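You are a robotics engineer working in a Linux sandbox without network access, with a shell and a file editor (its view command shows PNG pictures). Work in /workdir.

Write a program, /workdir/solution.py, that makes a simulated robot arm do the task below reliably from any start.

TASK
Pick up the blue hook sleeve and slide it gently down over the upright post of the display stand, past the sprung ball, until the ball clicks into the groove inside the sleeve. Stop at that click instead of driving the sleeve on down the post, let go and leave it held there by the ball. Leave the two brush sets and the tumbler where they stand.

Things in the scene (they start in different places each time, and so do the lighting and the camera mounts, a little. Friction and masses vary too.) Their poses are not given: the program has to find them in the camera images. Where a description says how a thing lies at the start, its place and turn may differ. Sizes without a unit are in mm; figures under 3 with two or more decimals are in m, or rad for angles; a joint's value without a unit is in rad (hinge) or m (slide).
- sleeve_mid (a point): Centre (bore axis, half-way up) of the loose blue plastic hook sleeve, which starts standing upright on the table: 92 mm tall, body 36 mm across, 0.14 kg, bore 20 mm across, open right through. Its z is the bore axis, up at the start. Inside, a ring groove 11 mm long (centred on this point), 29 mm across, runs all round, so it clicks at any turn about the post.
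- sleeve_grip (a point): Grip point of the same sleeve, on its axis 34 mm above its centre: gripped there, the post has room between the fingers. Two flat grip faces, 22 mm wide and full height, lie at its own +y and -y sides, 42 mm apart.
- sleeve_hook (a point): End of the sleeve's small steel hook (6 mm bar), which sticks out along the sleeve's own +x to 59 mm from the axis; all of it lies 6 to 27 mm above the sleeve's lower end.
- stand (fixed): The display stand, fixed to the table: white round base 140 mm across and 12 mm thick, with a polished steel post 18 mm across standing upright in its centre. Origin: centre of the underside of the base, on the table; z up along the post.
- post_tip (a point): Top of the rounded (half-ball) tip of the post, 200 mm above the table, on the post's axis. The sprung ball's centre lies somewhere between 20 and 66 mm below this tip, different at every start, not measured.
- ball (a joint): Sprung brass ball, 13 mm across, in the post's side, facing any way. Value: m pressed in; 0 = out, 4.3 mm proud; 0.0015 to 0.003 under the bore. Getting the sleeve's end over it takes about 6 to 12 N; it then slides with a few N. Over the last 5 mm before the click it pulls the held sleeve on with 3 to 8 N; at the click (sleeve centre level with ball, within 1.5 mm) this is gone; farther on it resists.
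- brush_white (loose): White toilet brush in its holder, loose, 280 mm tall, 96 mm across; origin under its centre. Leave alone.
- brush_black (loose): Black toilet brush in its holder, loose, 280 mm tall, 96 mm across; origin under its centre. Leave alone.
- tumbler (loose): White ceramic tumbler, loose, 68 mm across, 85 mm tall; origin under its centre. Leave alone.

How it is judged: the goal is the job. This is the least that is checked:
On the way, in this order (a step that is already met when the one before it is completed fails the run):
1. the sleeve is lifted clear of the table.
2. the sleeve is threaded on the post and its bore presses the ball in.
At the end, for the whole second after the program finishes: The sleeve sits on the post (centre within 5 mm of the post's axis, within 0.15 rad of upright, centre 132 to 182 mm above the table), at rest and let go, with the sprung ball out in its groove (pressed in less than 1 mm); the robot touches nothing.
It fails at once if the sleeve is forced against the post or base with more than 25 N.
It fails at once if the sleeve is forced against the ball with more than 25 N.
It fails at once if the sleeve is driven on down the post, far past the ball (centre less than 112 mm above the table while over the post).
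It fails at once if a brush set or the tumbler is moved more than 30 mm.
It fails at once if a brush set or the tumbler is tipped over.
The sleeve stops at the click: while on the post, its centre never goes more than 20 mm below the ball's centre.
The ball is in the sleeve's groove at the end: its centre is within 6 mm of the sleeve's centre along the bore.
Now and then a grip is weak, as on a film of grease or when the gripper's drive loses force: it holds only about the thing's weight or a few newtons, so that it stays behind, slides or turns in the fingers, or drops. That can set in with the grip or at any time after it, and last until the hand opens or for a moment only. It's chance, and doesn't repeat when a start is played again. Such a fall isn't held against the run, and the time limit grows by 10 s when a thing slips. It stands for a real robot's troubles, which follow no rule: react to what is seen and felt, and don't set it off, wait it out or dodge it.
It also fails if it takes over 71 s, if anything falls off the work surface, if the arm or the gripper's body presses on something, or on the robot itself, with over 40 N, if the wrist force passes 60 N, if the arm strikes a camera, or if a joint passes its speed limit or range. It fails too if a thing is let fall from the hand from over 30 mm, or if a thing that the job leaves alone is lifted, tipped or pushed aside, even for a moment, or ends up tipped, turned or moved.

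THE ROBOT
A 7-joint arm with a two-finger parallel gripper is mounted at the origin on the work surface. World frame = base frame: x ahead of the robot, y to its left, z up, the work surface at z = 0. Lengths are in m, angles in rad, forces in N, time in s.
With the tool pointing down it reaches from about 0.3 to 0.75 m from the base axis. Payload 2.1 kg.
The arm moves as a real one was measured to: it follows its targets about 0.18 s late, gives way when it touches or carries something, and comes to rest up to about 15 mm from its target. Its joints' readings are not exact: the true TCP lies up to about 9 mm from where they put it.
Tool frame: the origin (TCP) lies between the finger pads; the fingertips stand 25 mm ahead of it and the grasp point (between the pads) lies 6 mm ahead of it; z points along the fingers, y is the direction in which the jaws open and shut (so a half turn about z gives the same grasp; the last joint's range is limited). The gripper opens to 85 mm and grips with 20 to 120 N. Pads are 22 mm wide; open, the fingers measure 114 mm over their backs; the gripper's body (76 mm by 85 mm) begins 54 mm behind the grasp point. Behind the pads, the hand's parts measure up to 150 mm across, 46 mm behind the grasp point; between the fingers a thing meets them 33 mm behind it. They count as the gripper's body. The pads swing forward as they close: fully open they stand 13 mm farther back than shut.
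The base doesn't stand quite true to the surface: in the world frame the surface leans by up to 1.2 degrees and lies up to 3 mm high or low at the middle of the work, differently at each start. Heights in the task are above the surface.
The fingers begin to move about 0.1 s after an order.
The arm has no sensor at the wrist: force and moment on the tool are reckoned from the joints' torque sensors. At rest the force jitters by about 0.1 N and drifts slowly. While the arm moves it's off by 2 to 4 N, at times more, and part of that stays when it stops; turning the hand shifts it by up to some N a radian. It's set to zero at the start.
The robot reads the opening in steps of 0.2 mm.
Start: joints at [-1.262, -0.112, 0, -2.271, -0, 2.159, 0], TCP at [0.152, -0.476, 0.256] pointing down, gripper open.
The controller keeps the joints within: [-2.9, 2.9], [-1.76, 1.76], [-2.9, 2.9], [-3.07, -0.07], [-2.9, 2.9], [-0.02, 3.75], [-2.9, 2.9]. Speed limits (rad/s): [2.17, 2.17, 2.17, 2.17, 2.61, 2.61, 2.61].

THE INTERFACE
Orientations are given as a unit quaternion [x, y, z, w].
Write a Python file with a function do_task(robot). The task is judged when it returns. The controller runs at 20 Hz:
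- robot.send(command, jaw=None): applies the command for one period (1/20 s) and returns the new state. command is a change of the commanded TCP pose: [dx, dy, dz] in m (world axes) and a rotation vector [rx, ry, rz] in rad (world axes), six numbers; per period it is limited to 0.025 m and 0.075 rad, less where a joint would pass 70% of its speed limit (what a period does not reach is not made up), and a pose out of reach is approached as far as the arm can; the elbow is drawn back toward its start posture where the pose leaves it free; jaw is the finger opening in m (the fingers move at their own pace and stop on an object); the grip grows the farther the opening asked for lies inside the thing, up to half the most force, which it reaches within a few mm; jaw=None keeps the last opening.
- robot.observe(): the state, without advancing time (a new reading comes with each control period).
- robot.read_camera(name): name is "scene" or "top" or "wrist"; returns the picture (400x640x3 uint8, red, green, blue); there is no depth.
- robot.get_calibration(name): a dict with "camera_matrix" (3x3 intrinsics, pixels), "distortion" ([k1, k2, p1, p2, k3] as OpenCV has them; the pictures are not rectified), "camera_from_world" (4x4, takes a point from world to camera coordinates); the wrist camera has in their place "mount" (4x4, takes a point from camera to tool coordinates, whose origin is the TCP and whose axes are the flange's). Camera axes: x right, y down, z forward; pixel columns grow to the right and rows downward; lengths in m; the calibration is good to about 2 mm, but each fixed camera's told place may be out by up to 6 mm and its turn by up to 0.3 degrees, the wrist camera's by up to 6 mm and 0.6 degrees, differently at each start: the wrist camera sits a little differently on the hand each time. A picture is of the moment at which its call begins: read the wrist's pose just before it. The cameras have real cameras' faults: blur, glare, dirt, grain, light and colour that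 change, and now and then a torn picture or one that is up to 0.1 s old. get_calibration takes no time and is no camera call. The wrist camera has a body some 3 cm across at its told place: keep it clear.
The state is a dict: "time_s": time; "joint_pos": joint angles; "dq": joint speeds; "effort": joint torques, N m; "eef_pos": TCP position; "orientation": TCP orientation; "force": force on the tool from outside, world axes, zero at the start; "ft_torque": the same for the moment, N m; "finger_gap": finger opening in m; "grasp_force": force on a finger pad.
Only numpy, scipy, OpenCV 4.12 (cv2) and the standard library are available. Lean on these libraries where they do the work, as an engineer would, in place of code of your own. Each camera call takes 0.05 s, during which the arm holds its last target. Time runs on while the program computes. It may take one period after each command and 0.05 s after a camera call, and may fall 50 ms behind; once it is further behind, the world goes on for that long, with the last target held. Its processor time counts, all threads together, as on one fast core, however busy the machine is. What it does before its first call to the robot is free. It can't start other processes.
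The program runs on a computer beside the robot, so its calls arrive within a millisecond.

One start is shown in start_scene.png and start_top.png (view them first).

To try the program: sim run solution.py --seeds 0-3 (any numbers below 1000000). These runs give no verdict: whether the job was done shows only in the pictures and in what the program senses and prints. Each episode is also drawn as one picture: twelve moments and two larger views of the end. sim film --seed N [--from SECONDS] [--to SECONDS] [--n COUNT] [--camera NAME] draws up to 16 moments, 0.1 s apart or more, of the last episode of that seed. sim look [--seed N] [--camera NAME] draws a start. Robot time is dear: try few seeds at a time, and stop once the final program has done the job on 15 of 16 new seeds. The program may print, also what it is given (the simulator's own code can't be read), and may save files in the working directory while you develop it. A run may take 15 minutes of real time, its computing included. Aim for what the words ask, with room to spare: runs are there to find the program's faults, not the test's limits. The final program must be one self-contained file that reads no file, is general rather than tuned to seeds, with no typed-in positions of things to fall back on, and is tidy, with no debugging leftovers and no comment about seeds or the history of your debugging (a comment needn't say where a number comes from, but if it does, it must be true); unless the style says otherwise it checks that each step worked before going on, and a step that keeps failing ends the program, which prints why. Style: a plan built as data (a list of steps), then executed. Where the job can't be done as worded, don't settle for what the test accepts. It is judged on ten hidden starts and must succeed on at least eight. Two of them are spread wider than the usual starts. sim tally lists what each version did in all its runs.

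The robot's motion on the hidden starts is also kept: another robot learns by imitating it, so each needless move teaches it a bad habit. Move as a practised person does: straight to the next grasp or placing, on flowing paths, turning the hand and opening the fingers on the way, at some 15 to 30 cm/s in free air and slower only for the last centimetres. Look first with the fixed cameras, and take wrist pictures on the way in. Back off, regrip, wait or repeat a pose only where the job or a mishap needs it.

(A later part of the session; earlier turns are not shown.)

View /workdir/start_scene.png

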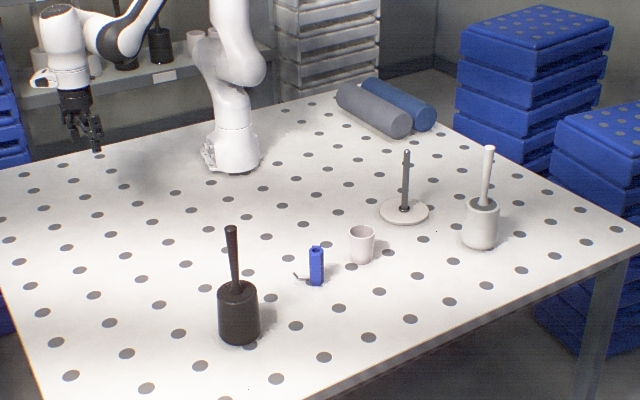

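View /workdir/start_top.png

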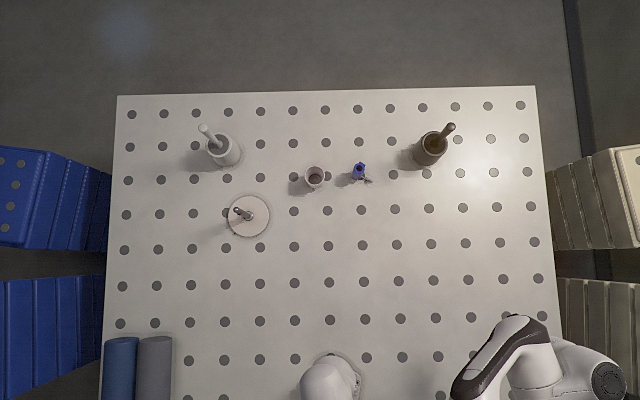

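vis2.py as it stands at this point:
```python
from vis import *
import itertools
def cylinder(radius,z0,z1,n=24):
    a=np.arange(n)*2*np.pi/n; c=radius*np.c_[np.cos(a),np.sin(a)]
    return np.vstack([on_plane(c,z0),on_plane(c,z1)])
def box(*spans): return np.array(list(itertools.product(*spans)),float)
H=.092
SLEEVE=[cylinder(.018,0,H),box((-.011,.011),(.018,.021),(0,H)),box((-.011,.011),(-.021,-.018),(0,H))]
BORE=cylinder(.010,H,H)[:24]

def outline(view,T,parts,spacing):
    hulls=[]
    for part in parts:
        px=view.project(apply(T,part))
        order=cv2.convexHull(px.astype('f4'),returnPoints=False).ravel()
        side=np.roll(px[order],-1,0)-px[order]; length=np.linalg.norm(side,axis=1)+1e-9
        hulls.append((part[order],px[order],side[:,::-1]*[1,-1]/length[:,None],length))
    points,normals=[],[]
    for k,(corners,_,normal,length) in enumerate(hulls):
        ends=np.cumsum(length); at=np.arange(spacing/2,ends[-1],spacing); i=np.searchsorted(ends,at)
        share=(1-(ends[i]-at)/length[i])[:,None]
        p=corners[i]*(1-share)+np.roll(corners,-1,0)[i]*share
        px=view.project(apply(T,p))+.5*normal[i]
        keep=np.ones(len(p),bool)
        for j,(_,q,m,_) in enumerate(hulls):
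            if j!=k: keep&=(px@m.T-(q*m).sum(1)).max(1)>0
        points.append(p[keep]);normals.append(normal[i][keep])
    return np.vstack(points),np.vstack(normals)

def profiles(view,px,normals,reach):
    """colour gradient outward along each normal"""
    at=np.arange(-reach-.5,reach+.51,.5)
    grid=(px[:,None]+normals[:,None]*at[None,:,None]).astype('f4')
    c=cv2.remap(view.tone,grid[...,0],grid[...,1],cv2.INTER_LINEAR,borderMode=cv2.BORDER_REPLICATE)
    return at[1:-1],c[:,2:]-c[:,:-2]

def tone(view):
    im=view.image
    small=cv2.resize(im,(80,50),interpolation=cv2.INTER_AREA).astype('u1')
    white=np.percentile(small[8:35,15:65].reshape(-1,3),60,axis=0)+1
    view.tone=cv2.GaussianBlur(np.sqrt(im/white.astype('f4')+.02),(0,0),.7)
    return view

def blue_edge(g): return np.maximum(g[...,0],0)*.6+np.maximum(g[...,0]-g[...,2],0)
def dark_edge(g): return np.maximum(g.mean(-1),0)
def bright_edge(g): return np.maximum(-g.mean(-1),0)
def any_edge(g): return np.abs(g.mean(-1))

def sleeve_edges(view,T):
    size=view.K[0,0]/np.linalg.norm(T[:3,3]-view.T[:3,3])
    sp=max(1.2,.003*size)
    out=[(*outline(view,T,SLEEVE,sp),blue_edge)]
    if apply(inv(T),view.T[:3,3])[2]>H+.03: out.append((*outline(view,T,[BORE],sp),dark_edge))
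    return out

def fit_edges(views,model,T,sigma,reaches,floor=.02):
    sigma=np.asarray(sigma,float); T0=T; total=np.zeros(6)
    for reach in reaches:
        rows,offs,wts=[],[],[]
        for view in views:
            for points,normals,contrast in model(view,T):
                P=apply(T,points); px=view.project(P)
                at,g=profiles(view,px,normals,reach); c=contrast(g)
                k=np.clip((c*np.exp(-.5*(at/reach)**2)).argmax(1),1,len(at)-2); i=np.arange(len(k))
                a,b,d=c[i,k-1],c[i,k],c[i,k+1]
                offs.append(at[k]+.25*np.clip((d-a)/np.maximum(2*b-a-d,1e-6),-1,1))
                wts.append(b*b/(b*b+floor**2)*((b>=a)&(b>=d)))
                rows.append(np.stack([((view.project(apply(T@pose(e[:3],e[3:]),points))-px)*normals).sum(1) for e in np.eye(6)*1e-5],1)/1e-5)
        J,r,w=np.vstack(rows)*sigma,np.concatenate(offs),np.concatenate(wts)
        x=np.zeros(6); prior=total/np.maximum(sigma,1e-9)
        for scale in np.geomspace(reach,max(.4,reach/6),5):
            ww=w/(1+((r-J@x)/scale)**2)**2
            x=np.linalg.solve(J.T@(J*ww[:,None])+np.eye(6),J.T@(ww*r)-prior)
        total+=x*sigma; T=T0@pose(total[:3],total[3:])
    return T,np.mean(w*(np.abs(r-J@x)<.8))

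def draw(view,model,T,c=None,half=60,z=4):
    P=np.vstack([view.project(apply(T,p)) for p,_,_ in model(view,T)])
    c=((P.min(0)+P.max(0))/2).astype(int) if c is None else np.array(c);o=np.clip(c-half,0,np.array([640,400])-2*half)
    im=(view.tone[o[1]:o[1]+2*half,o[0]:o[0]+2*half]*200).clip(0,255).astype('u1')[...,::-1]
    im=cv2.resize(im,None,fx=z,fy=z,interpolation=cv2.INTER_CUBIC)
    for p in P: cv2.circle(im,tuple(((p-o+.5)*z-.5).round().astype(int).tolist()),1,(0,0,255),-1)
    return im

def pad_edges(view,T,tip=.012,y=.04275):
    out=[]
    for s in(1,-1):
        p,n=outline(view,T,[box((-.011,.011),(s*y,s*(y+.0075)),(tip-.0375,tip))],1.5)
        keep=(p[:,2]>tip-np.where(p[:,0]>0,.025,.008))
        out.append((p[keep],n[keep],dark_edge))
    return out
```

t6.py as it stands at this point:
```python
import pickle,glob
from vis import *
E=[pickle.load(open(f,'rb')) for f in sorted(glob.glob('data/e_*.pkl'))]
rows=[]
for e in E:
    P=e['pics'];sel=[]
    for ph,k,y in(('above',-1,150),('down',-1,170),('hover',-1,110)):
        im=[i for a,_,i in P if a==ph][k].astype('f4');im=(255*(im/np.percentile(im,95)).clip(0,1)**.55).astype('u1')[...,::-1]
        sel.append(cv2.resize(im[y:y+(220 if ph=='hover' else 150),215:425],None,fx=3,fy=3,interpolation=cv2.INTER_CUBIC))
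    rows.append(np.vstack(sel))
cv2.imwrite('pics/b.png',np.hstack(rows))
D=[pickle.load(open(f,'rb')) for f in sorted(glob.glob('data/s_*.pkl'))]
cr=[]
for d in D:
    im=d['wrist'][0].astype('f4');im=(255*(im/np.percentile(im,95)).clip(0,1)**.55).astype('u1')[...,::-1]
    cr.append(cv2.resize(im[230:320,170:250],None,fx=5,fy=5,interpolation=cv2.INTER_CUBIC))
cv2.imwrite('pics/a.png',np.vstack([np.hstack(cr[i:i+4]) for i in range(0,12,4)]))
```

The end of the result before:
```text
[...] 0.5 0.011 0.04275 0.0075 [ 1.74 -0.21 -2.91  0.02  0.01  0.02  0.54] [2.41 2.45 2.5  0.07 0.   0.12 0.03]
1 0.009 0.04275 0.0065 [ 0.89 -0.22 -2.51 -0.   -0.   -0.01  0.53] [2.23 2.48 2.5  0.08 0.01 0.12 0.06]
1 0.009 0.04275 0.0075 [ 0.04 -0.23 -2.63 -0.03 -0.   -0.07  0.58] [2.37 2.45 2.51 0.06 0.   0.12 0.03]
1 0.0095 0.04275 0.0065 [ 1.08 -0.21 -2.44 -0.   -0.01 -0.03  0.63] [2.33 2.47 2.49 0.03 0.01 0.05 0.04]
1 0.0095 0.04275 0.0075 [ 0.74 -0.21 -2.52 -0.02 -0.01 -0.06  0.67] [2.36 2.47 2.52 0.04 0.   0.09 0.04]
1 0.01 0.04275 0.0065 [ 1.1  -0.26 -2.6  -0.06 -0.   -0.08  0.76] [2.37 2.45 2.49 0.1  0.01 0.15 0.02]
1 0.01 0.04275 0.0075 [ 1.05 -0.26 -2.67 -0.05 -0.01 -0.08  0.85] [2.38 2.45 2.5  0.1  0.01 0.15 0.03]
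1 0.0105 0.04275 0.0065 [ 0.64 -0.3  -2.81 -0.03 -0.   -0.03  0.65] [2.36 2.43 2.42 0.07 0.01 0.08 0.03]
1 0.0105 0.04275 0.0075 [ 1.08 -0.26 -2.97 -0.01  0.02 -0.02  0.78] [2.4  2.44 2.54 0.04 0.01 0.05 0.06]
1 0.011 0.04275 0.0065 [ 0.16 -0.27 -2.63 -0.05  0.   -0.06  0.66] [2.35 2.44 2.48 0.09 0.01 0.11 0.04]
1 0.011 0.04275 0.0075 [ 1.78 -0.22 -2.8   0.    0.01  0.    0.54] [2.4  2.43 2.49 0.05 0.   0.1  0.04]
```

```bash
cd /workdir; python - <<'E'
s=open('vis2.py').read()
s=s.replace("tip=.012,y","tip=.0095,y").replace("box((-.011,.011),(s*y","box((-.0102,.0102),(s*y").replace("p[:,0]>0,.025","p[:,0]>0,.02")
s+='''
BASE=cylinder(.07,.012,.012,48)[:48]
POST=np.vstack([cylinder(.009,.02,.191)]+[cylinder(.009*np.cos(a),0,.191+.009*np.sin(a))[24:] for a in(.4,.8,1.2,1.57)])
def stand_edges(view,T,top=1.):
    p,n=outline(view,T,[POST],1.5);k=(p[:,2]>.03)&(p[:,2]<top)
    return [(*outline(view,T,[BASE],3),bright_edge),(p[k],n[k],any_edge)]
def base_edges(view,T): return stand_edges(view,T)[:1]
def post_edges(view,T): return stand_edges(view,T)[1:]
'''
open('vis2.py','w').write(s)
E
cat > t9.py <<'E'
import pickle,glob,time
from vis2 import *
np.set_printoptions(precision=1,suppress=True,linewidth=200)
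E=[pickle.load(open(f,'rb')) for f in sorted(glob.glob('data/e_*.pkl'))]
rv=lambda T:np.degrees(Rotation.from_matrix(T[:3,:3]).as_rotvec())
cr=[]
for e in E:
    cal=e['cal'];top,sc=[tone(mkview(e['raw'][n],cal[n])) for n in('top','scene')];tb=Table(top,sc)
    S,q=fit_edges([top,sc],sleeve_edges,pose((0,0,0),(*e['xy'],0)),[0,0,0,.02,.02,0],(6,3,2))
    S=pose((0,0,hook_yaw([top,sc],S[:2,3])[0]),S[:3,3])
    B,q=fit_edges([top,sc],stand_edges,pose(position=(*e['stand'],0)),[0,0,0,.004,.004,0],(2,1.5,1.5))
    print('fixed',S[:2,3]*1e3,rv(S),B[:2,3]*1e3,q)
    M=cal['wrist']['mount'];v=tone(mkview([e['pics'][0][2]],cal['wrist'],M))
    T,q=fit_edges([v],pad_edges,np.eye(4),[.005]*3+[.004]*3,(14,8,4,2,2),.05);M=inv(T)@M
    held=None;last=None
    for ph,st,im in e['pics']:
        t=time.time();H0=inv(tb.lean)@tool(st);v=tone(mkview([im],cal['wrist'],H0@M));r=tb.register(v);Hd=v.T@inv(M);t1=time.time()
        s='%6s %.2f n=%s d=%s r=%s'%(ph,st['time_s'],r and r[0],(Hd-H0)[:3,3]*1e3,rv(Hd@inv(H0)))
        if ph in('over','above','down'):
            px=v.project(S[:3,3])
            if 100<px[0]<540 and 30<px[1]<260:
                S,q=fit_edges([v],sleeve_edges,S,[0,0,.3,.004,.004,0],(4,3,2,2),.04);s+=' S %s %.1f q%.2f'%(S[:2,3]*1e3,rv(S)[2],q);last=S
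        else:
            if held is None: held=inv(Hd)@S
            T,q=fit_edges([v],sleeve_edges,Hd@held,[.03,.03,.1,.004,.004,.004],(6,3,2,2),.04);held=inv(Hd)@T
            s+=' held %s %s q%.2f'%(held[:3,3]*1e3,rv(inv(pose((np.pi,0,0)))@held),q)
            if ph in('carry','hover','insert'):
                b,q=fit_edges([v],base_edges,B,[0,0,0,.004,.004,0],(3,2,2),.03);s+=' base %s q%.2f'%((b-B)[:2,3]*1e3,q)
                b,q=fit_edges([v],post_edges,B,[0,0,0,.004,.004,0],(3,2,2),.03);s+=' post %s q%.2f'%((b-B)[:2,3]*1e3,q)
            if ph=='hover': hv=(v,T)
        print(s,'%.0f %.0f'%((t1-t)*1e3,(time.time()-t1)*1e3))
    cr.append(np.vstack([draw(hv[0],sleeve_edges,hv[1],None,70,4),draw(hv[0],stand_edges,B,None,70,4)]))
cv2.imwrite('pics/a.png',np.hstack(cr))
E
OMP_NUM_THREADS=1 python t9.py
```

View /workdir/pics/a.png

```text
fixed [485.4 -70.8] [ 0.  0. 33.] [590.5 194.2] 0.6480345
       0.35 n=22 d=[ 7.3  7.7 -3.8] r=[ 0.8 -1.2 -1. ] held [-286.8 -420.2  265.6] [ -0.1   1.2 106.4] q0.00 59 18
  over 0.65 n=22 d=[ 7.3  7.7 -3.8] r=[ 0.8 -1.2 -1. ] 35 1
  over 0.95 n=24 d=[ 7.4  7.4 -3.7] r=[ 0.8 -1.2 -1. ] 39 1
  over 1.25 n=22 d=[ 7.5  7.6 -3.8] r=[ 0.9 -1.1 -1.1] 35 1
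  over 1.55 n=23 d=[ 6.9  8.  -3.6] r=[ 0.9 -1.1 -1.1] 38 1
  over 1.85 n=23 d=[ 6.7  8.  -3.5] r=[ 1.1 -0.9 -1.1] 39 1
  over 2.15 n=20 d=[ 5.1  9.4 -2.8] r=[ 1.1 -0.8 -1. ] S [482.  -72.9] 36.2 q0.24 36 16
  over 2.45 n=19 d=[ 4.3 10.5 -2.9] r=[ 1.  -0.7 -1.1] S [480.9 -75. ] 32.6 q0.32 47 16
  over 2.75 n=19 d=[ 5.5 10.5 -2.8] r=[ 1.2 -0.1 -1.2] S [483.1 -76.1] 36.3 q0.22 36 13
  over 3.05 n=20 d=[ 2.6 10.7 -2.7] r=[ 1.3 -0.3 -1.2] S [481.4 -74.9] 30.8 q0.43 37 13
  over 3.35 n=21 d=[ 1.8 10.5 -2.4] r=[ 1.4 -0.2 -1.2] S [481.4 -74.8] 33.9 q0.45 38 15
  over 3.65 n=18 d=[ 1.5 10.5 -2.4] r=[ 1.4 -0.1 -1.1] S [481.6 -74.3] 35.4 q0.40 37 13
  over 3.95 n=17 d=[ 1.7 11.2 -2.4] r=[ 1.3 -0.  -1.1] S [481.6 -74.1] 36.7 q0.38 43 17
 above 4.20 n=17 d=[ 1.7 11.  -2.3] r=[ 1.3 -0.  -1.1] S [481.6 -74.3] 36.5 q0.41 40 14
 above 4.45 n=16 d=[ 1.7 11.  -2.2] r=[ 1.3 -0.  -1.1] S [482.  -74.1] 36.1 q0.36 45 15
 above 4.70 n=15 d=[ 2.8 10.8 -2.2] r=[ 1.2  0.3 -1.2] S [482.3 -74.8] 39.3 q0.44 38 15
 above 4.95 n=12 d=[ 2.3 10.4 -2.1] r=[ 1.1  0.3 -1.4] S [482.5 -74.3] 40.3 q0.43 40 21
 above 5.20 n=10 d=[ 1.7  9.5 -1.9] r=[ 1.1  0.2 -1.4] S [482.3 -74.6] 41.7 q0.40 49 20
 above 5.75 n=10 d=[ 1.7  9.4 -1.8] r=[ 1.1  0.2 -1.4] S [482.5 -74.6] 41.1 q0.42 45 15
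 above 6.70 n=12 d=[ 1.3  8.9 -2.1] r=[ 1.2  0.  -1.4] S [482.1 -75. ] 40.2 q0.41 39 13
  down 6.95 n=12 d=[ 1.4  9.  -2.1] r=[ 1.2  0.  -1.4] S [482.2 -75.1] 41.0 q0.40 34 15
  down 7.20 n=12 d=[ 1.4  8.9 -2.1] r=[ 1.2  0.1 -1.4] S [482.  -75.1] 42.0 q0.43 36 14
  down 7.45 n=9 d=[ 2.1  9.  -1.7] r=[ 1.   0.4 -1.5] S [482.7 -75. ] 40.6 q0.38 36 13
  down 7.70 n=6 d=[ 1.4  9.  -2. ] r=[ 0.9  0.3 -1.6] S [482.1 -74.3] 44.1 q0.34 37 13
  down 7.95 n=5 d=[ 2.3 10.9 -1.4] r=[ 0.3  0.1 -0.9] S [483.3 -72.7] 42.9 q0.37 35 15
  down 8.40 n=5 d=[ 1.4  9.1 -1.4] r=[ 0.7  0.3 -1.6] S [482.4 -73.9] 44.2 q0.40 36 14
 close 9.45 n=6 d=[ 1.2  8.8 -1.7] r=[ 0.7  0.3 -1.6] held [-286.8 -420.2  265.6] [ -0.1   1.2 106.4] q0.00 36 19
  lift 9.75 n=6 d=[ 1.   8.3 -1.6] r=[ 1.   0.1 -1.6] held [-286.8 -420.2  265.6] [ -0.1   1.2 106.4] q0.00 38 22
  lift 10.05 n=6 d=[ 0.9  8.1 -1.8] r=[ 1.1  0.  -1.6] held [-286.8 -420.2  265.6] [ -0.1   1.2 106.4] q0.00 36 18
  lift 10.35 n=11 d=[ 0.   8.2 -2.2] r=[ 1.5 -0.4 -1.4] held [-286.8 -420.2  265.6] [ -0.1   1.2 106.4] q0.00 35 20
  lift 10.65 n=12 d=[ 1.   9.9 -2.5] r=[ 1.4 -0.1 -1.2] held [-286.8 -420.2  265.6] [ -0.1   1.2 106.4] q0.00 38 20
  lift 10.95 n=17 d=[ 0.7 10.  -3. ] r=[ 1.7 -0.3 -1. ] held [-286.8 -420.2  265.6] [ -0.1   1.2 106.4] q0.00 41 24
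  lift 11.25 n=19 d=[ 1.4 10.7 -2.9] r=[ 1.6 -0.1 -0.9] held [-286.8 -420.2  265.6] [ -0.1   1.2 106.4] q0.00 42 18
 carry 11.50 n=19 d=[ 1.8 10.9 -2.9] r=[ 1.6 -0.1 -0.9] held [-286.8 -420.2  265.6] [ -0.1   1.2 106.4] q0.00 base [ 1.4 -1.1] q0.27 post [-0.4  0.1] q0.07 40 34
 carry 11.75 n=20 d=[ 1.8 11.  -2.8] r=[ 1.6 -0.  -0.9] held [-286.8 -420.2  265.6] [ -0.1   1.2 106.4] q0.00 base [ 1.1 -1. ] q0.28 post [-0.6 -0. ] q0.08 38 32
 carry 12.00 n=21 d=[ 1.4 10.5 -2.6] r=[ 1.6 -0.  -0.9] held [-286.8 -420.2  265.6] [ -0.1   1.2 106.4] q0.00 base [ 1.2 -1.3] q0.25 post [-1.2 -0.9] q0.12 40 36
 carry 12.25 n=20 d=[ 0.7 10.4 -2.5] r=[ 1.6  0.  -0.9] held [-286.8 -420.2  265.6] [ -0.1   1.2 106.4] q0.00 base [ 1.  -1.8] q0.30 post [-1.4 -1.3] q0.19 44 37
 carry 12.50 n=18 d=[ 0.8 10.6 -2.4] r=[ 1.5  0.3 -0.8] held [-286.8 -420.2  265.6] [ -0.1   1.2 106.4] q0.00 base [ 0.8 -1.9] q0.33 post [-1.5 -0.6] q0.15 37 30
 carry 12.75 n=20 d=[-0.3  9.6 -2. ] r=[ 1.6  0.4 -0.8] held [-286.8 -420.2  265.6] [ -0.1   1.2 106.4] q0.00 base [ 0.9 -1.3] q0.27 post [ 0.6 -0.7] q0.23 39 38
 carry 13.00 n=17 d=[-1.   9.1 -1.9] r=[ 1.6  0.5 -0.8] held [-286.8 -420.2  265.6] [ -0.1   1.2 106.4] q0.00 base [ 0.7 -0.7] q0.44 post [-0.8  1.2] q0.27 45 38
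 carry 13.25 n=19 d=[-0.8 10.3 -1.9] r=[ 1.5  0.7 -0.8] held [-286.8 -420.2  265.6] [ -0.1   1.2 106.4] q0.00 base [0.7 0.6] q0.37 post [-0.8  0.1] q0.13 34 35
 carry 13.50 n=20 d=[-1.3 10.2 -1.6] r=[ 1.5  0.7 -0.8] held [-286.8 -420.2  265.6] [ -0.1   1.2 106.4] q0.00 base [0.7 0.5] q0.50 post [0.4 0.3] q0.34 42 36
 carry 13.75 n=20 d=[-1.5 10.2 -1.6] r=[ 1.5  0.7 -0.7] held [-286.8 -420.2  265.6] [ -0.1   1.2 106.4] q0.00 base [0.7 0.8] q0.40 post [-0.5 -0.1] q0.54 38 36
 hover 14.30 n=21 d=[-0.7 10.8 -1.5] r=[ 1.4  0.9 -0.8] held [-286.8 -420.2  265.6] [ -0.1   1.2 106.4] q0.00 base [0.8 0.3] q0.46 post [0.1 0.3] q0.54 44 31
 hover 15.25 n=20 d=[-1.9 10.4 -1.9] r=[ 1.6  0.6 -0.8] held [-286.8 -420.2  265.6] [ -0.1   1.2 106.4] q0.00 base [0.6 0.7] q0.44 post [1.1 1.1] q0.40 38 32
 hover 16.20 n=20 d=[-1.5 10.2 -1.9] r=[ 1.6  0.7 -0.8] held [-286.8 -420.2  265.6] [ -0.1   1.2 106.4] q0.00 base [0.8 0.4] q0.40 post [-0.2  0.2] q0.34 38 30
 hover 17.15 n=20 d=[-1.6 10.3 -2. ] r=[ 1.6  0.7 -0.8] held [-286.8 -420.2  265.6] [ -0.1   1.2 106.4] q0.00 base [0.8 0.4] q0.42 post [0.6 0.7] q0.37 39 35
insert 17.70 n=20 d=[-1.4 10.4 -2. ] r=[ 1.5  0.7 -0.8] held [-286.8 -420.2  265.6] [ -0.1   1.2 106.4] q0.00 base [0.9 0. ] q0.42 post [0.3 0.6] q0.38 45 52
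insert 18.25 n=19 d=[-1.4 10.4 -2. ] r=[ 1.5  0.7 -0.8] held [-286.8 -420.2  265.6] [ -0.1   1.2 106.4] q0.00 base [0.7 0.4] q0.43 post [0.4 0.6] q0.40 79 48
insert 18.80 n=19 d=[-1.6 10.2 -1.8] r=[ 1.6  0.6 -0.8] held [-286.8 -420.2  265.6] [ -0.1   1.2 106.4] q0.00 base [0.7 0. ] q0.42 post [0.1 0.5] q0.45 65 40
insert 19.35 n=19 d=[-1.3 10.1 -1.7] r=[ 1.6  0.7 -0.8] held [-286.8 -420.2  265.6] [ -0.1   1.2 106.4] q0.00 base [0.9 0.4] q0.46 post [0.1 0.2] q0.48 38 36
insert 19.90 n=18 d=[-1.3 10.3 -1.6] r=[ 1.6  0.7 -0.8] held [-286.8 -420.2  265.6] [ -0.1   1.2 106.4] q0.00 base [0.8 0.4] q0.38 post [0.1 0.5] q0.43 36 31
insert 20.90 n=18 d=[-1.5 10.3 -1.4] r=[ 1.6  0.6 -0.8] held [-286.8 -420.2  265.6] [ -0.1   1.2 106.4] q0.00 base [0.8 0.3] q0.45 post [-0.3  0.3] q0.44 36 37
fixed [564.4 118.3] [  -0.   -0. -177.] [522.1 -87.3] 0.6292643
       0.35 n=22 d=[6.4 2.4 0.6] r=[ 0.7 -1.4 -1. ] held [-450.1 -551.8  272.9] [  -0.1   -0.6 -103.7] q0.00 34 22
  over 0.65 n=22 d=[6.3 2.5 0.5] r=[ 0.7 -1.4 -1. ] 35 1
  over 0.95 n=22 d=[6.4 2.1 0.5] r=[ 0.8 -1.4 -1. ] 38 1
  over 1.25 n=23 d=[6.  2.  0.2] r=[ 0.9 -1.3 -1. ] 38 1
  over 1.55 n=22 d=[5.3 1.6 0.1] r=[ 1.1 -1.1 -1. ] 39 1
  over 1.85 n=19 d=[3.6 1.6 0.1] r=[ 1.3 -1.  -1. ] 41 1
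  over 2.15 n=18 d=[ 3.   1.3 -0.2] r=[ 1.6 -0.6 -1. ] 39 1
  over 2.45 n=16 d=[ 1.1  2.2 -0.2] r=[ 1.6 -0.3 -1. ] 37 1
  over 2.75 n=16 d=[-5.5  6.1  2.8] r=[ 0.4 -0.9 -1.4] S [563.8 118.3] -179.4 q0.34 38 14
  over 3.05 n=17 d=[-1.8  2.5 -0.3] r=[ 1.7  0.3 -1. ] S [564.1 118.8] -179.1 q0.34 44 19
  over 3.35 n=18 d=[-3.9  3.5 -0.8] r=[ 1.4  0.4 -1. ] S [564.2 118.6] 178.2 q0.34 54 29
  over 3.65 n=15 d=[-4.1  3.9 -0.7] r=[ 1.4  0.6 -1. ] S [563.4 118.6] -177.4 q0.48 60 31
  over 3.95 n=14 d=[-4.1  4.  -0.7] r=[ 1.4  0.7 -1. ] S [564.9 118.5] -173.6 q0.51 46 17
 above 4.20 n=14 d=[-4.1  4.  -0.7] r=[ 1.4  0.6 -1. ] S [565.  118.5] -174.3 q0.56 49 24
 above 4.45 n=14 d=[-3.8  3.8 -0.6] r=[ 1.5  0.7 -1. ] S [565.2 118.2] -175.2 q0.55 47 13
 above 4.70 n=14 d=[-3.3  3.1 -0.2] r=[ 1.5  0.8 -1.1] S [565.2 118.2] -174.5 q0.52 38 16
 above 4.95 n=9 d=[-3.8  2.2 -0.2] r=[ 1.5  0.8 -1.2] S [564.8 118.1] -174.8 q0.41 35 16
 above 5.20 n=6 d=[-5.   2.6  0.1] r=[ 1.3  0.5 -1.1] S [564.8 118.4] -172.2 q0.42 32 13
 above 5.75 n=6 d=[-4.7  2.6 -0.1] r=[ 1.2  0.5 -1.2] S [563.4 119. ] -177.4 q0.39 33 14
 above 6.70 n=7 d=[-5.   2.2 -0.3] r=[ 1.2  0.3 -1.3] S [563.1 118.7] -177.4 q0.40 35 16
  down 6.95 n=7 d=[-5.   2.4 -0.4] r=[ 1.2  0.3 -1.2] S [563.2 119. ] -177.6 q0.40 36 14
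  down 7.20 n=6 d=[-4.8  2.3 -0.2] r=[ 1.2  0.4 -1.2] S [563.1 119. ] -177.1 q0.40 38 16
  down 7.45 n=6 d=[-4.5  2.  -0.3] r=[ 1.2  0.4 -1.2] S [563.2 119. ] -176.8 q0.40 37 14
  down 7.70 n=5 d=[-4.5  1.8 -0.3] r=[ 1.1  0.4 -1.3] S [563.1 119.1] -176.4 q0.32 37 17
  down 7.95 n=5 d=[-4.4  2.  -0.1] r=[ 1.   0.4 -1.4] S [563.1 119.4] -176.8 q0.32 41 15
  down 8.40 n=5 d=[-4.7  2.8 -0.1] r=[ 0.5  0.1 -1.4] S [562.9 120.2] -175.8 q0.37 39 14
 close 9.45 n=5 d=[-4.7  2.9 -0.5] r=[ 0.4  0.  -1.5] held [-450.1 -551.8  272.9] [  -0.1   -0.6 -103.7] q0.00 43 25
  lift 9.75 n=5 d=[-4.4  2.  -0.2] r=[ 0.8  0.3 -1.5] held [-450.1 -551.8  272.9] [  -0.1   -0.6 -103.7] q0.00 40 26
  lift 10.05 n=5 d=[-3.8  1.8 -1.5] r=[ 0.8  0.7 -1.4] held [-450.1 -551.8  272.9] [  -0.1   -0.6 -103.7] q0.00 42 27
  lift 10.35 n=7 d=[-5.4  2.7 -1. ] r=[ 1.   0.1 -1.3] held [-450.1 -551.8  272.9] [  -0.1   -0.6 -103.7] q0.00 41 24
  lift 10.65 n=12 d=[-4.3  3.  -0.7] r=[ 1.5  0.5 -1. ] held [-450.1 -551.8  272.9] [  -0.1   -0.6 -103.7] q0.00 39 28
  lift 10.95 n=15 d=[-5.1  5.  -1.4] r=[ 1.3  0.4 -0.9] held [-450.1 -551.8  272.9] [  -0.1   -0.6 -103.7] q0.00 41 28
  lift 11.25 n=17 d=[-4.3  4.7 -1.3] r=[ 1.5  0.6 -0.8] held [-450.1 -551.8  272.9] [  -0.1   -0.6 -103.7] q0.00 38 31
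 carry 11.50 n=17 d=[-4.   4.5 -1.3] r=[ 1.6  0.6 -0.8] held [-450.1 -551.8  272.9] [  -0.1   -0.6 -103.7] q0.00 base [-0.3  2.4] q0.45 post [-1.8  1.5] q0.64 46 43
 carry 11.75 n=18 d=[-4.1  4.5 -1.4] r=[ 1.6  0.6 -0.8] held [-450.1 -551.8  272.9] [  -0.1   -0.6 -103.7] q0.00 base [-0.4  2.5] q0.37 post [-2.   1.9] q0.66 43 36
 carry 12.00 n=19 d=[-3.7  4.9 -1.2] r=[ 1.6  0.6 -0.8] held [-450.1 -551.8  272.9] [  -0.1   -0.6 -103.7] q0.00 base [-0.4  2.1] q0.41 post [-1.9  2. ] q0.73 36 35
 carry 12.25 n=19 d=[-3.4  5.  -1.1] r=[ 1.7  0.6 -0.8] held [-450.1 -551.8  272.9] [  -0.1   -0.6 -103.7] q0.00 base [-0.3  2.3] q0.44 post [-1.9  2.4] q0.72 35 36
 carry 12.50 n=17 d=[-3.4  6.4 -1.3] r=[ 1.5  0.3 -0.8] held [-450.1 -551.8  272.9] [  -0.1   -0.6 -103.7] q0.00 base [-0.4  1.9] q0.39 post [-2.  3.] q0.67 46 60
 carry 12.75 n=18 d=[-2.3  6.1 -1.2] r=[ 1.7  0.3 -0.8] held [-450.1 -551.8  272.9] [  -0.1   -0.6 -103.7] q0.00 base [-0.5  1.7] q0.50 post [-1.8  2.3] q0.67 39 37
 carry 13.00 n=23 d=[-1.8  6.4 -1. ] r=[ 1.7  0.2 -0.8] held [-450.1 -551.8  272.9] [  -0.1   -0.6 -103.7] q0.00 base [-0.5  1.3] q0.46 post [-1.9  2.7] q0.65 39 41
 carry 13.25 n=19 d=[-1.   5.8 -0.9] r=[ 1.8  0.1 -0.8] held [-450.1 -551.8  272.9] [  -0.1   -0.6 -103.7] q0.00 base [-0.7  0.6] q0.48 post [-1.9  1.8] q0.66 39 34
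 carry 13.50 n=19 d=[-0.7  6.1 -0.9] r=[ 1.7  0.1 -0.8] held [-450.1 -551.8  272.9] [  -0.1   -0.6 -103.7] q0.00 base [-0.7  0.3] q0.47 post [-1.1 -0.4] q0.46 36 37
 carry 13.75 n=19 d=[-0.6  6.  -0.8] r=[ 1.7  0.  -0.8] held [-450.1 -551.8  272.9] [  -0.1   -0.6 -103.7] q0.00 base [-0.6  0.5] q0.50 post [-1.9  1.3] q0.63 38 36
 hover 14.30 n=19 d=[-0.6  6.  -0.8] r=[ 1.7  0.  -0.8] held [-450.1 -551.8  272.9] [  -0.1   -0.6 -103.7] q0.00 base [-0.4  0.6] q0.46 post [-2.1  1.6] q0.63 36 32
 hover 15.25 n=18 d=[-0.7  6.2 -0.7] r=[ 1.7 -0.  -0.8] held [-450.1 -551.8  272.9] [  -0.1   -0.6 -103.7] q0.00 base [-0.8  0.6] q0.47 post [-1.5  0.6] q0.57 37 31
 hover 16.20 n=18 d=[-0.4  5.9 -0.7] r=[ 1.7  0.  -0.8] held [-450.1 -551.8  272.9] [  -0.1   -0.6 -103.7] q0.00 base [-0.6  0.7] q0.45 post [-2.2  1.7] q0.58 35 36
 hover 17.15 n=18 d=[-0.4  5.9 -0.7] r=[ 1.7  0.  -0.8] held [-450.1 -551.8  272.9] [  -0.1   -0.6 -103.7] q0.00 base [-0.7  0.5] q0.46 post [-1.7  1.1] q0.61 41 32
insert 17.70 n=18 d=[-0.4  5.7 -0.6] r=[ 1.7  0.  -0.8] held [-450.1 -551.8  272.9] [  -0.1   -0.6 -103.7] q0.00 base [-0.4  0.8] q0.47 post [-1.7  1. ] q0.57 36 32
insert 18.25 n=16 d=[-0.7  5.6 -0.5] r=[ 1.7 -0.  -0.9] held [-450.1 -551.8  272.9] [  -0.1   -0.6 -103.7] q0.00 base [-0.6  1. ] q0.48 post [-1.6  0.8] q0.46 34 33
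insert 18.80 n=16 d=[-0.6  5.5 -0.4] r=[ 1.6  0.  -0.9] held [-450.1 -551.8  272.9] [  -0.1   -0.6 -103.7] q0.00 base [-0.8  0.6] q0.49 post [-1.2  0.5] q0.49 37 33
insert 19.35 n=15 d=[-0.8  5.2 -0.2] r=[ 1.7 -0.1 -0.9] held [-450.1 -551.8  272.9] [  -0.1   -0.6 -103.7] q0.00 base [-0.8  0.5] q0.50 post [-1.4  0.4] q0.49 35 32
insert 19.90 n=16 d=[-0.3  5.3 -0.2] r=[ 1.6 -0.  -0.9] held [-450.1 -551.8  272.9] [  -0.1   -0.6 -103.7] q0.00 base [-0.6  0.8] q0.50 post [-1.   0.3] q0.52 33 31
insert 20.45 n=18 d=[-0.1  4.9 -0.1] r=[ 1.7 -0.  -0.9] held [-450.1 -551.8  272.9] [  -0.1   -0.6 -103.7] q0.00 base [-0.6  0.5] q0.43 post [-1.2  0.6] q0.52 37 33
insert 21.00 n=18 d=[-0.4  5.   0.1] r=[ 1.6 -0.1 -0.9] held [-450.1 -551.8  272.9] [  -0.1   -0.6 -103.7] q0.00 base [-0.6  0.7] q0.46 post [-1.2  0.6] q0.55 33 32
insert 21.60 n=17 d=[-0.3  5.   0. ] r=[ 1.5 -0.2 -0.9] held [-450.1 -551.8  272.9] [  -0.1   -0.6 -103.7] q0.00 base [-0.8  0.4] q0.44 post [-1.2  0.7] q0.47 33 33
fixed [ 511.1 -265.6] [  0.   0. -18.] [626.7 286.8] 0.57022065
       0.30 n=16 d=[ 4.8  3.8 -5.9] r=[ 0.8 -1.3 -1.3] held [-101.6 -395.6  260.3] [-1.4  1.5 43.9] q0.38 36 15
  over 0.60 n=16 d=[ 4.8  3.8 -5.9] r=[ 0.8 -1.3 -1.3] 36 1
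  over 0.90 n=16 d=[ 4.7  3.8 -5.9] r=[ 0.8 -1.3 -1.3] 33 1
  over 1.20 n=20 d=[ 4.7  4.2 -5.9] r=[ 0.9 -1.2 -1.3] 38 1
  over 1.50 n=17 d=[ 4.3  3.9 -6. ] r=[ 1.  -1.1 -1.3] 34 1
  over 1.80 n=16 d=[ 4.6  5.5 -5.9] r=[ 0.9 -0.9 -1.4] S [ 509.7 -262.5] -31.2 q0.55 38 14
  over 2.10 n=16 d=[ 2.8  6.  -5.9] r=[ 1.  -1.  -1.3] S [ 510.1 -261.9] -31.7 q0.53 33 13
  over 2.40 n=19 d=[ 2.5  6.3 -6. ] r=[ 1.2 -0.7 -1.3] S [ 510.5 -263. ] -27.2 q0.35 35 13
  over 2.70 n=18 d=[ 1.1  7.4 -5.6] r=[ 1.1 -0.7 -1.3] S [ 511. -261.] -36.6 q0.41 33 12
  over 3.00 n=19 d=[ 0.6  7.3 -5.5] r=[ 1.3 -0.5 -1.3] S [ 511.2 -261.4] -30.2 q0.50 33 12
  over 3.30 n=17 d=[ 1.3  7.6 -5.6] r=[ 1.4 -0.2 -1.3] S [ 511.7 -261.3] -27.2 q0.61 33 12
  over 3.60 n=15 d=[ 1.   7.3 -5.7] r=[ 1.5 -0.2 -1.2] S [ 511.8 -261.2] -25.2 q0.52 34 12
  over 3.90 n=16 d=[ 0.9  7.4 -5.7] r=[ 1.5 -0.2 -1.2] S [ 512.1 -261.2] -25.2 q0.64 34 12
 above 4.15 n=16 d=[ 1.1  7.3 -5.7] r=[ 1.5 -0.2 -1.2] S [ 512.2 -261.1] -24.1 q0.63 34 12
 above 4.40 n=16 d=[ 1.6  7.6 -5.6] r=[ 1.4 -0.1 -1.2] S [ 512.4 -260.9] -24.8 q0.64 34 13
 above 4.65 n=14 d=[ 1.8  7.1 -5.5] r=[ 1.4  0.1 -1.3] S [ 512.3 -261.1] -25.5 q0.55 33 12
 above 4.90 n=11 d=[ 1.2  6.7 -5.6] r=[ 1.4  0.1 -1.4] S [ 512.4 -261. ] -25.1 q0.49 32 12
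 above 5.15 n=9 d=[ 0.6  6.6 -5.8] r=[ 1.3  0.  -1.5] S [ 511.7 -261.1] -26.0 q0.41 33 12
 above 5.70 n=9 d=[ 0.4  6.4 -5.8] r=[ 1.3 -0.1 -1.5] S [ 511.4 -261.3] -25.9 q0.42 33 12
 above 6.65 n=9 d=[ 0.3  6.3 -5.9] r=[ 1.3 -0.1 -1.5] S [ 511.5 -261.2] -26.3 q0.48 34 13
  down 6.90 n=9 d=[ 0.4  6.4 -6. ] r=[ 1.2 -0.1 -1.5] S [ 511.5 -261.2] -26.1 q0.48 40 17
  down 7.15 n=9 d=[ 1.  6. -6.] r=[ 1.3  0.1 -1.5] S [ 512.  -261.6] -26.5 q0.53 36 13
  down 7.40 n=8 d=[ 0.3  6.3 -5.7] r=[ 1.1 -0.  -1.6] S [ 511.7 -261. ] -25.9 q0.48 40 12
  down 7.65 n=7 d=[ 0.1  6.2 -5.7] r=[ 1.  -0.  -1.6] S [ 511.6 -260.9] -25.7 q0.41 32 16
  down 7.90 n=6 d=[ 0.3  5.2 -5.7] r=[ 1.3  0.1 -1.7] S [ 511.9 -261.6] -26.2 q0.43 34 15
  down 8.35 n=6 d=[ 0.   5.9 -6.2] r=[ 1.   0.  -1.7] S [ 511.2 -261. ] -25.9 q0.38 37 13
 close 9.40 n=7 d=[ 0.3  5.3 -6.2] r=[ 1.1  0.1 -1.7] held [-101.9 -395.6  260.3] [-1.4  1.4 43.8] q0.00 37 16
  lift 9.70 n=7 d=[ 0.4  5.2 -5.4] r=[ 1.3  0.2 -1.7] held [-102.  -395.6  260.3] [-1.4  1.4 43.8] q0.00 35 15
  lift 10.00 n=7 d=[ 0.4  6.8 -7.2] r=[ 0.6  0.  -1.7] held [-102.  -395.6  260.3] [-1.4  1.4 43.8] q0.00 37 16
  lift 10.30 n=8 d=[ 0.1  8.  -9.3] r=[ 0.5 -0.1 -1.6] held [-102.  -395.5  260.3] [-1.4  1.4 43.8] q0.00 34 15
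  lift 10.60 n=13 d=[-1.3  6.8 -6.5] r=[ 1.5 -0.7 -1.3] held [-102.  -395.5  260.3] [-1.4  1.4 43.8] q0.00 38 17
  lift 10.90 n=16 d=[-0.5  7.4 -6.5] r=[ 1.6 -0.6 -1.1] held [-102.1 -395.5  260.3] [-1.4  1.4 43.8] q0.00 40 16
  lift 11.20 n=18 d=[ 0.8  7.8 -6.3] r=[ 1.6 -0.3 -1. ] held [-102.1 -395.5  260.3] [-1.5  1.4 43.8] q0.00 41 18
 carry 11.45 n=18 d=[ 1.1  7.9 -6.3] r=[ 1.6 -0.3 -1. ] held [-102.1 -395.5  260.3] [-1.4  1.4 43.8] q0.00 base [-2.4 -1.5] q0.33 post [0.8 0.1] q0.05 39 28
 carry 11.70 n=19 d=[ 1.   7.9 -6.3] r=[ 1.6 -0.3 -1. ] held [-102.  -395.5  260.3] [-1.4  1.4 43.8] q0.00 base [-2.4 -2. ] q0.33 post [-0.7 -0. ] q0.06 39 27
 carry 11.95 n=19 d=[ 0.9  7.9 -6.4] r=[ 1.5 -0.1 -1. ] held [-102.  -395.5  260.3] [-1.4  1.4 43.8] q0.00 base [-3.1 -3.2] q0.33 post [-0.5  0.6] q0.16 33 26
 carry 12.20 n=17 d=[ 1.6  6.7 -5.9] r=[ 1.7  0.4 -1. ] held [-102.  -395.5  260.3] [-1.4  1.4 43.8] q0.00 base [-1.8 -2.9] q0.32 post [0.4 0.9] q0.39 34 26
 carry 12.45 n=19 d=[ 1.3  7.5 -6.2] r=[ 1.5  0.8 -1. ] held [ -99.  -395.1  260.8] [-1.4  1.5 45.8] q0.01 base [-0.6 -2.9] q0.28 post [ 0.4 -0.7] q0.63 32 27
 carry 12.70 n=20 d=[-4.1  7.3 -5.4] r=[ 1.5  0.4 -1. ] held [ -98.3 -395.2  260.8] [-1.4  1.5 46.6] q0.01 base [-1.4 -0.6] q0.38 post [-1.7 -1.9] q0.65 35 27
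 carry 12.95 n=17 d=[-5.5  9.6 -9.4] r=[ 0.6  0.7 -1. ] held [-100.5 -394.8  261. ] [-1.4  1.4 46.6] q0.02 base [-1.1  1.5] q0.10 post [-0.3  0.9] q0.08 33 28
 carry 13.20 n=19 d=[-4.6  6.8 -5.9] r=[ 1.4  1.1 -0.8] held [ -98.7 -396.   260.1] [-1.4  1.4 45.1] q0.02 base [-0.2 -0.1] q0.25 post [-0.8 -1.4] q0.40 32 31
 carry 13.45 n=19 d=[-5.7  7.3 -6. ] r=[ 1.4  1.1 -0.8] held [ -96.6 -395.8  260.7] [-1.2  1.9 44.1] q0.08 base [-0.2  0.7] q0.31 post [0.3 2.1] q0.16 35 26
 carry 13.70 n=21 d=[-5.8  7.5 -6. ] r=[ 1.4  1.2 -0.8] held [ -95.  -395.4  260. ] [-0.6  4.  47.9] q0.15 base [-0.  -0.2] q0.36 post [-0.5  0.2] q0.22 38 30
 hover 14.25 n=21 d=[-5.5  7.7 -6.1] r=[ 1.4  1.2 -0.8] held [-103.5 -395.3  260.3] [ 1.   8.6 47.4] q0.25 base [-0.6  0.8] q0.35 post [-0.3  0.3] q0.17 35 28
 hover 15.20 n=20 d=[-5.1  7.4 -6.4] r=[ 1.5  1.2 -0.8] held [-105.1 -393.9  262. ] [ 1.2  8.  47.3] q0.02 base [-0.2  0.8] q0.33 post [0.2 0.1] q0.27 35 35
 hover 16.15 n=17 d=[-5.2  7.7 -6.6] r=[ 1.4  1.2 -0.8] held [-105.1 -393.9  262. ] [ 1.2  8.  47.3] q0.00 base [ 0.2 -1.1] q0.40 post [0.6 0.2] q0.26 47 29
 hover 17.10 n=20 d=[-5.3  7.8 -6.5] r=[ 1.4  1.2 -0.8] held [-102.8 -393.   263.4] [ 1.6  8.6 47. ] q0.02 base [-0.6  0.9] q0.37 post [0.  0.2] q0.28 35 27
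insert 17.65 n=20 d=[-5.   7.7 -6.5] r=[ 1.5  1.2 -0.8] held [ -99.1 -391.9  265.1] [ 2.3  9.6 46.6] q0.03 base [-0.   0.2] q0.34 post [-1.  0.] q0.29 42 35
insert 18.20 n=17 d=[-5.3  7.6 -6.5] r=[ 1.5  1.1 -0.8] held [ -99.1 -391.9  265.1] [ 2.3  9.6 46.6] q0.00 base [-0.  -0.1] q0.33 post [-1.7 -0.1] q0.29 47 36
insert 18.75 n=16 d=[-6.9  8.6 -6.2] r=[ 1.3  0.8 -0.8] held [ -99.2 -391.9  265.1] [ 2.3  9.6 46.6] q0.00 base [-0.4  1. ] q0.34 post [-1.7  0.3] q0.32 46 31
insert 19.30 n=16 d=[-5.4  7.7 -6.4] r=[ 1.4  1.1 -0.9] held [ -99.1 -391.9  265.1] [ 2.3  9.6 46.6] q0.00 base [0.  0.2] q0.33 post [-2.2 -0.1] q0.28 40 30
insert 19.85 n=14 d=[-5.2  7.5 -6.4] r=[ 1.4  1.1 -0.9] held [ -99.1 -391.9  265.1] [ 2.3  9.6 46.6] q0.00 base [ 0.2 -1. ] q0.40 post [-0.6  0.3] q0.23 42 35
insert 20.40 n=13 d=[-6.2  8.  -6.3] r=[ 1.3  0.9 -1. ] held [ -99.1 -391.9  265.1] [ 2.3  9.6 46.6] q0.00 base [-0.1 -0.6] q0.34 post [-0.   0.5] q0.24 41 35
insert 20.95 n=13 d=[-5.2  7.5 -6.3] r=[ 1.4  1.1 -1. ] held [ -95.5 -391.5  265.4] [ 2.8 10.4 47. ] q0.01 base [-0.1 -0.6] q0.34 post [-0.8 -1.2] q0.18 50 39
insert 21.50 n=14 d=[-4.6  7.3 -6.1] r=[ 1.4  1.3 -1. ] held [ -96.3 -391.6  265.2] [ 2.7 10.2 47. ] q0.01 base [-0.   0.6] q0.33 post [-3.2 -0.7] q0.30 49 34
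insert 22.05 n=12 d=[-5.4  7.3 -6.3] r=[ 1.3  1.  -1. ] held [ -93.6 -392.   264.5] [ 2.9 10.8 47.2] q0.01 base [-0.1 -0.2] q0.27 post [-1.5 -0.9] q0.21 41 30
insert 22.60 n=10 d=[-5.3  7.2 -6.3] r=[ 1.3  1.1 -1.1] held [ -93.6 -392.   264.5] [ 2.9 10.8 47.2] q0.00 base [-0.3  1.4] q0.35 post [-0.2 -1.2] q0.26 41 30
insert 23.15 n=10 d=[-7.9  8.2 -6.2] r=[ 1.1  0.4 -1.2] held [ -93.6 -392.   264.5] [ 2.9 10.9 47.2] q0.00 base [-0.6  1.3] q0.36 post [-1.8 -0.4] q0.27 39 30
insert 23.70 n=10 d=[-5.5  7.2 -6.1] r=[ 1.3  1.  -1.2] held [ -93.7 -392.   264.5] [ 2.9 10.8 47.3] q0.00 base [-0.3  1.2] q0.35 post [-0.7 -0.5] q0.14 43 42
insert 24.25 n=10 d=[-4.9  7.  -6.2] r=[ 1.3  1.2 -1.2] held [ -94.  -392.   264.5] [ 2.9 10.8 47.3] q0.00 base [0.1 0.5] q0.30 post [0.2 0.6] q0.20 47 38
insert 24.80 n=9 d=[-7.   6.9 -5.8] r=[ 1.2  0.5 -1.2] held [ -95.2 -392.2  264.3] [ 2.8 10.7 47.2] q0.00 base [-0.3  0.6] q0.31 post [-1.7  0.7] q0.27 47 39
insert 25.35 n=9 d=[-5.8  6.6 -6. ] r=[ 1.3  0.9 -1.2] held [ -96.6 -392.5  264. ] [ 2.7 10.6 47.1] q0.00 base [-0.3  1.1] q0.33 post [-1.1  0.4] q0.25 48 28
```

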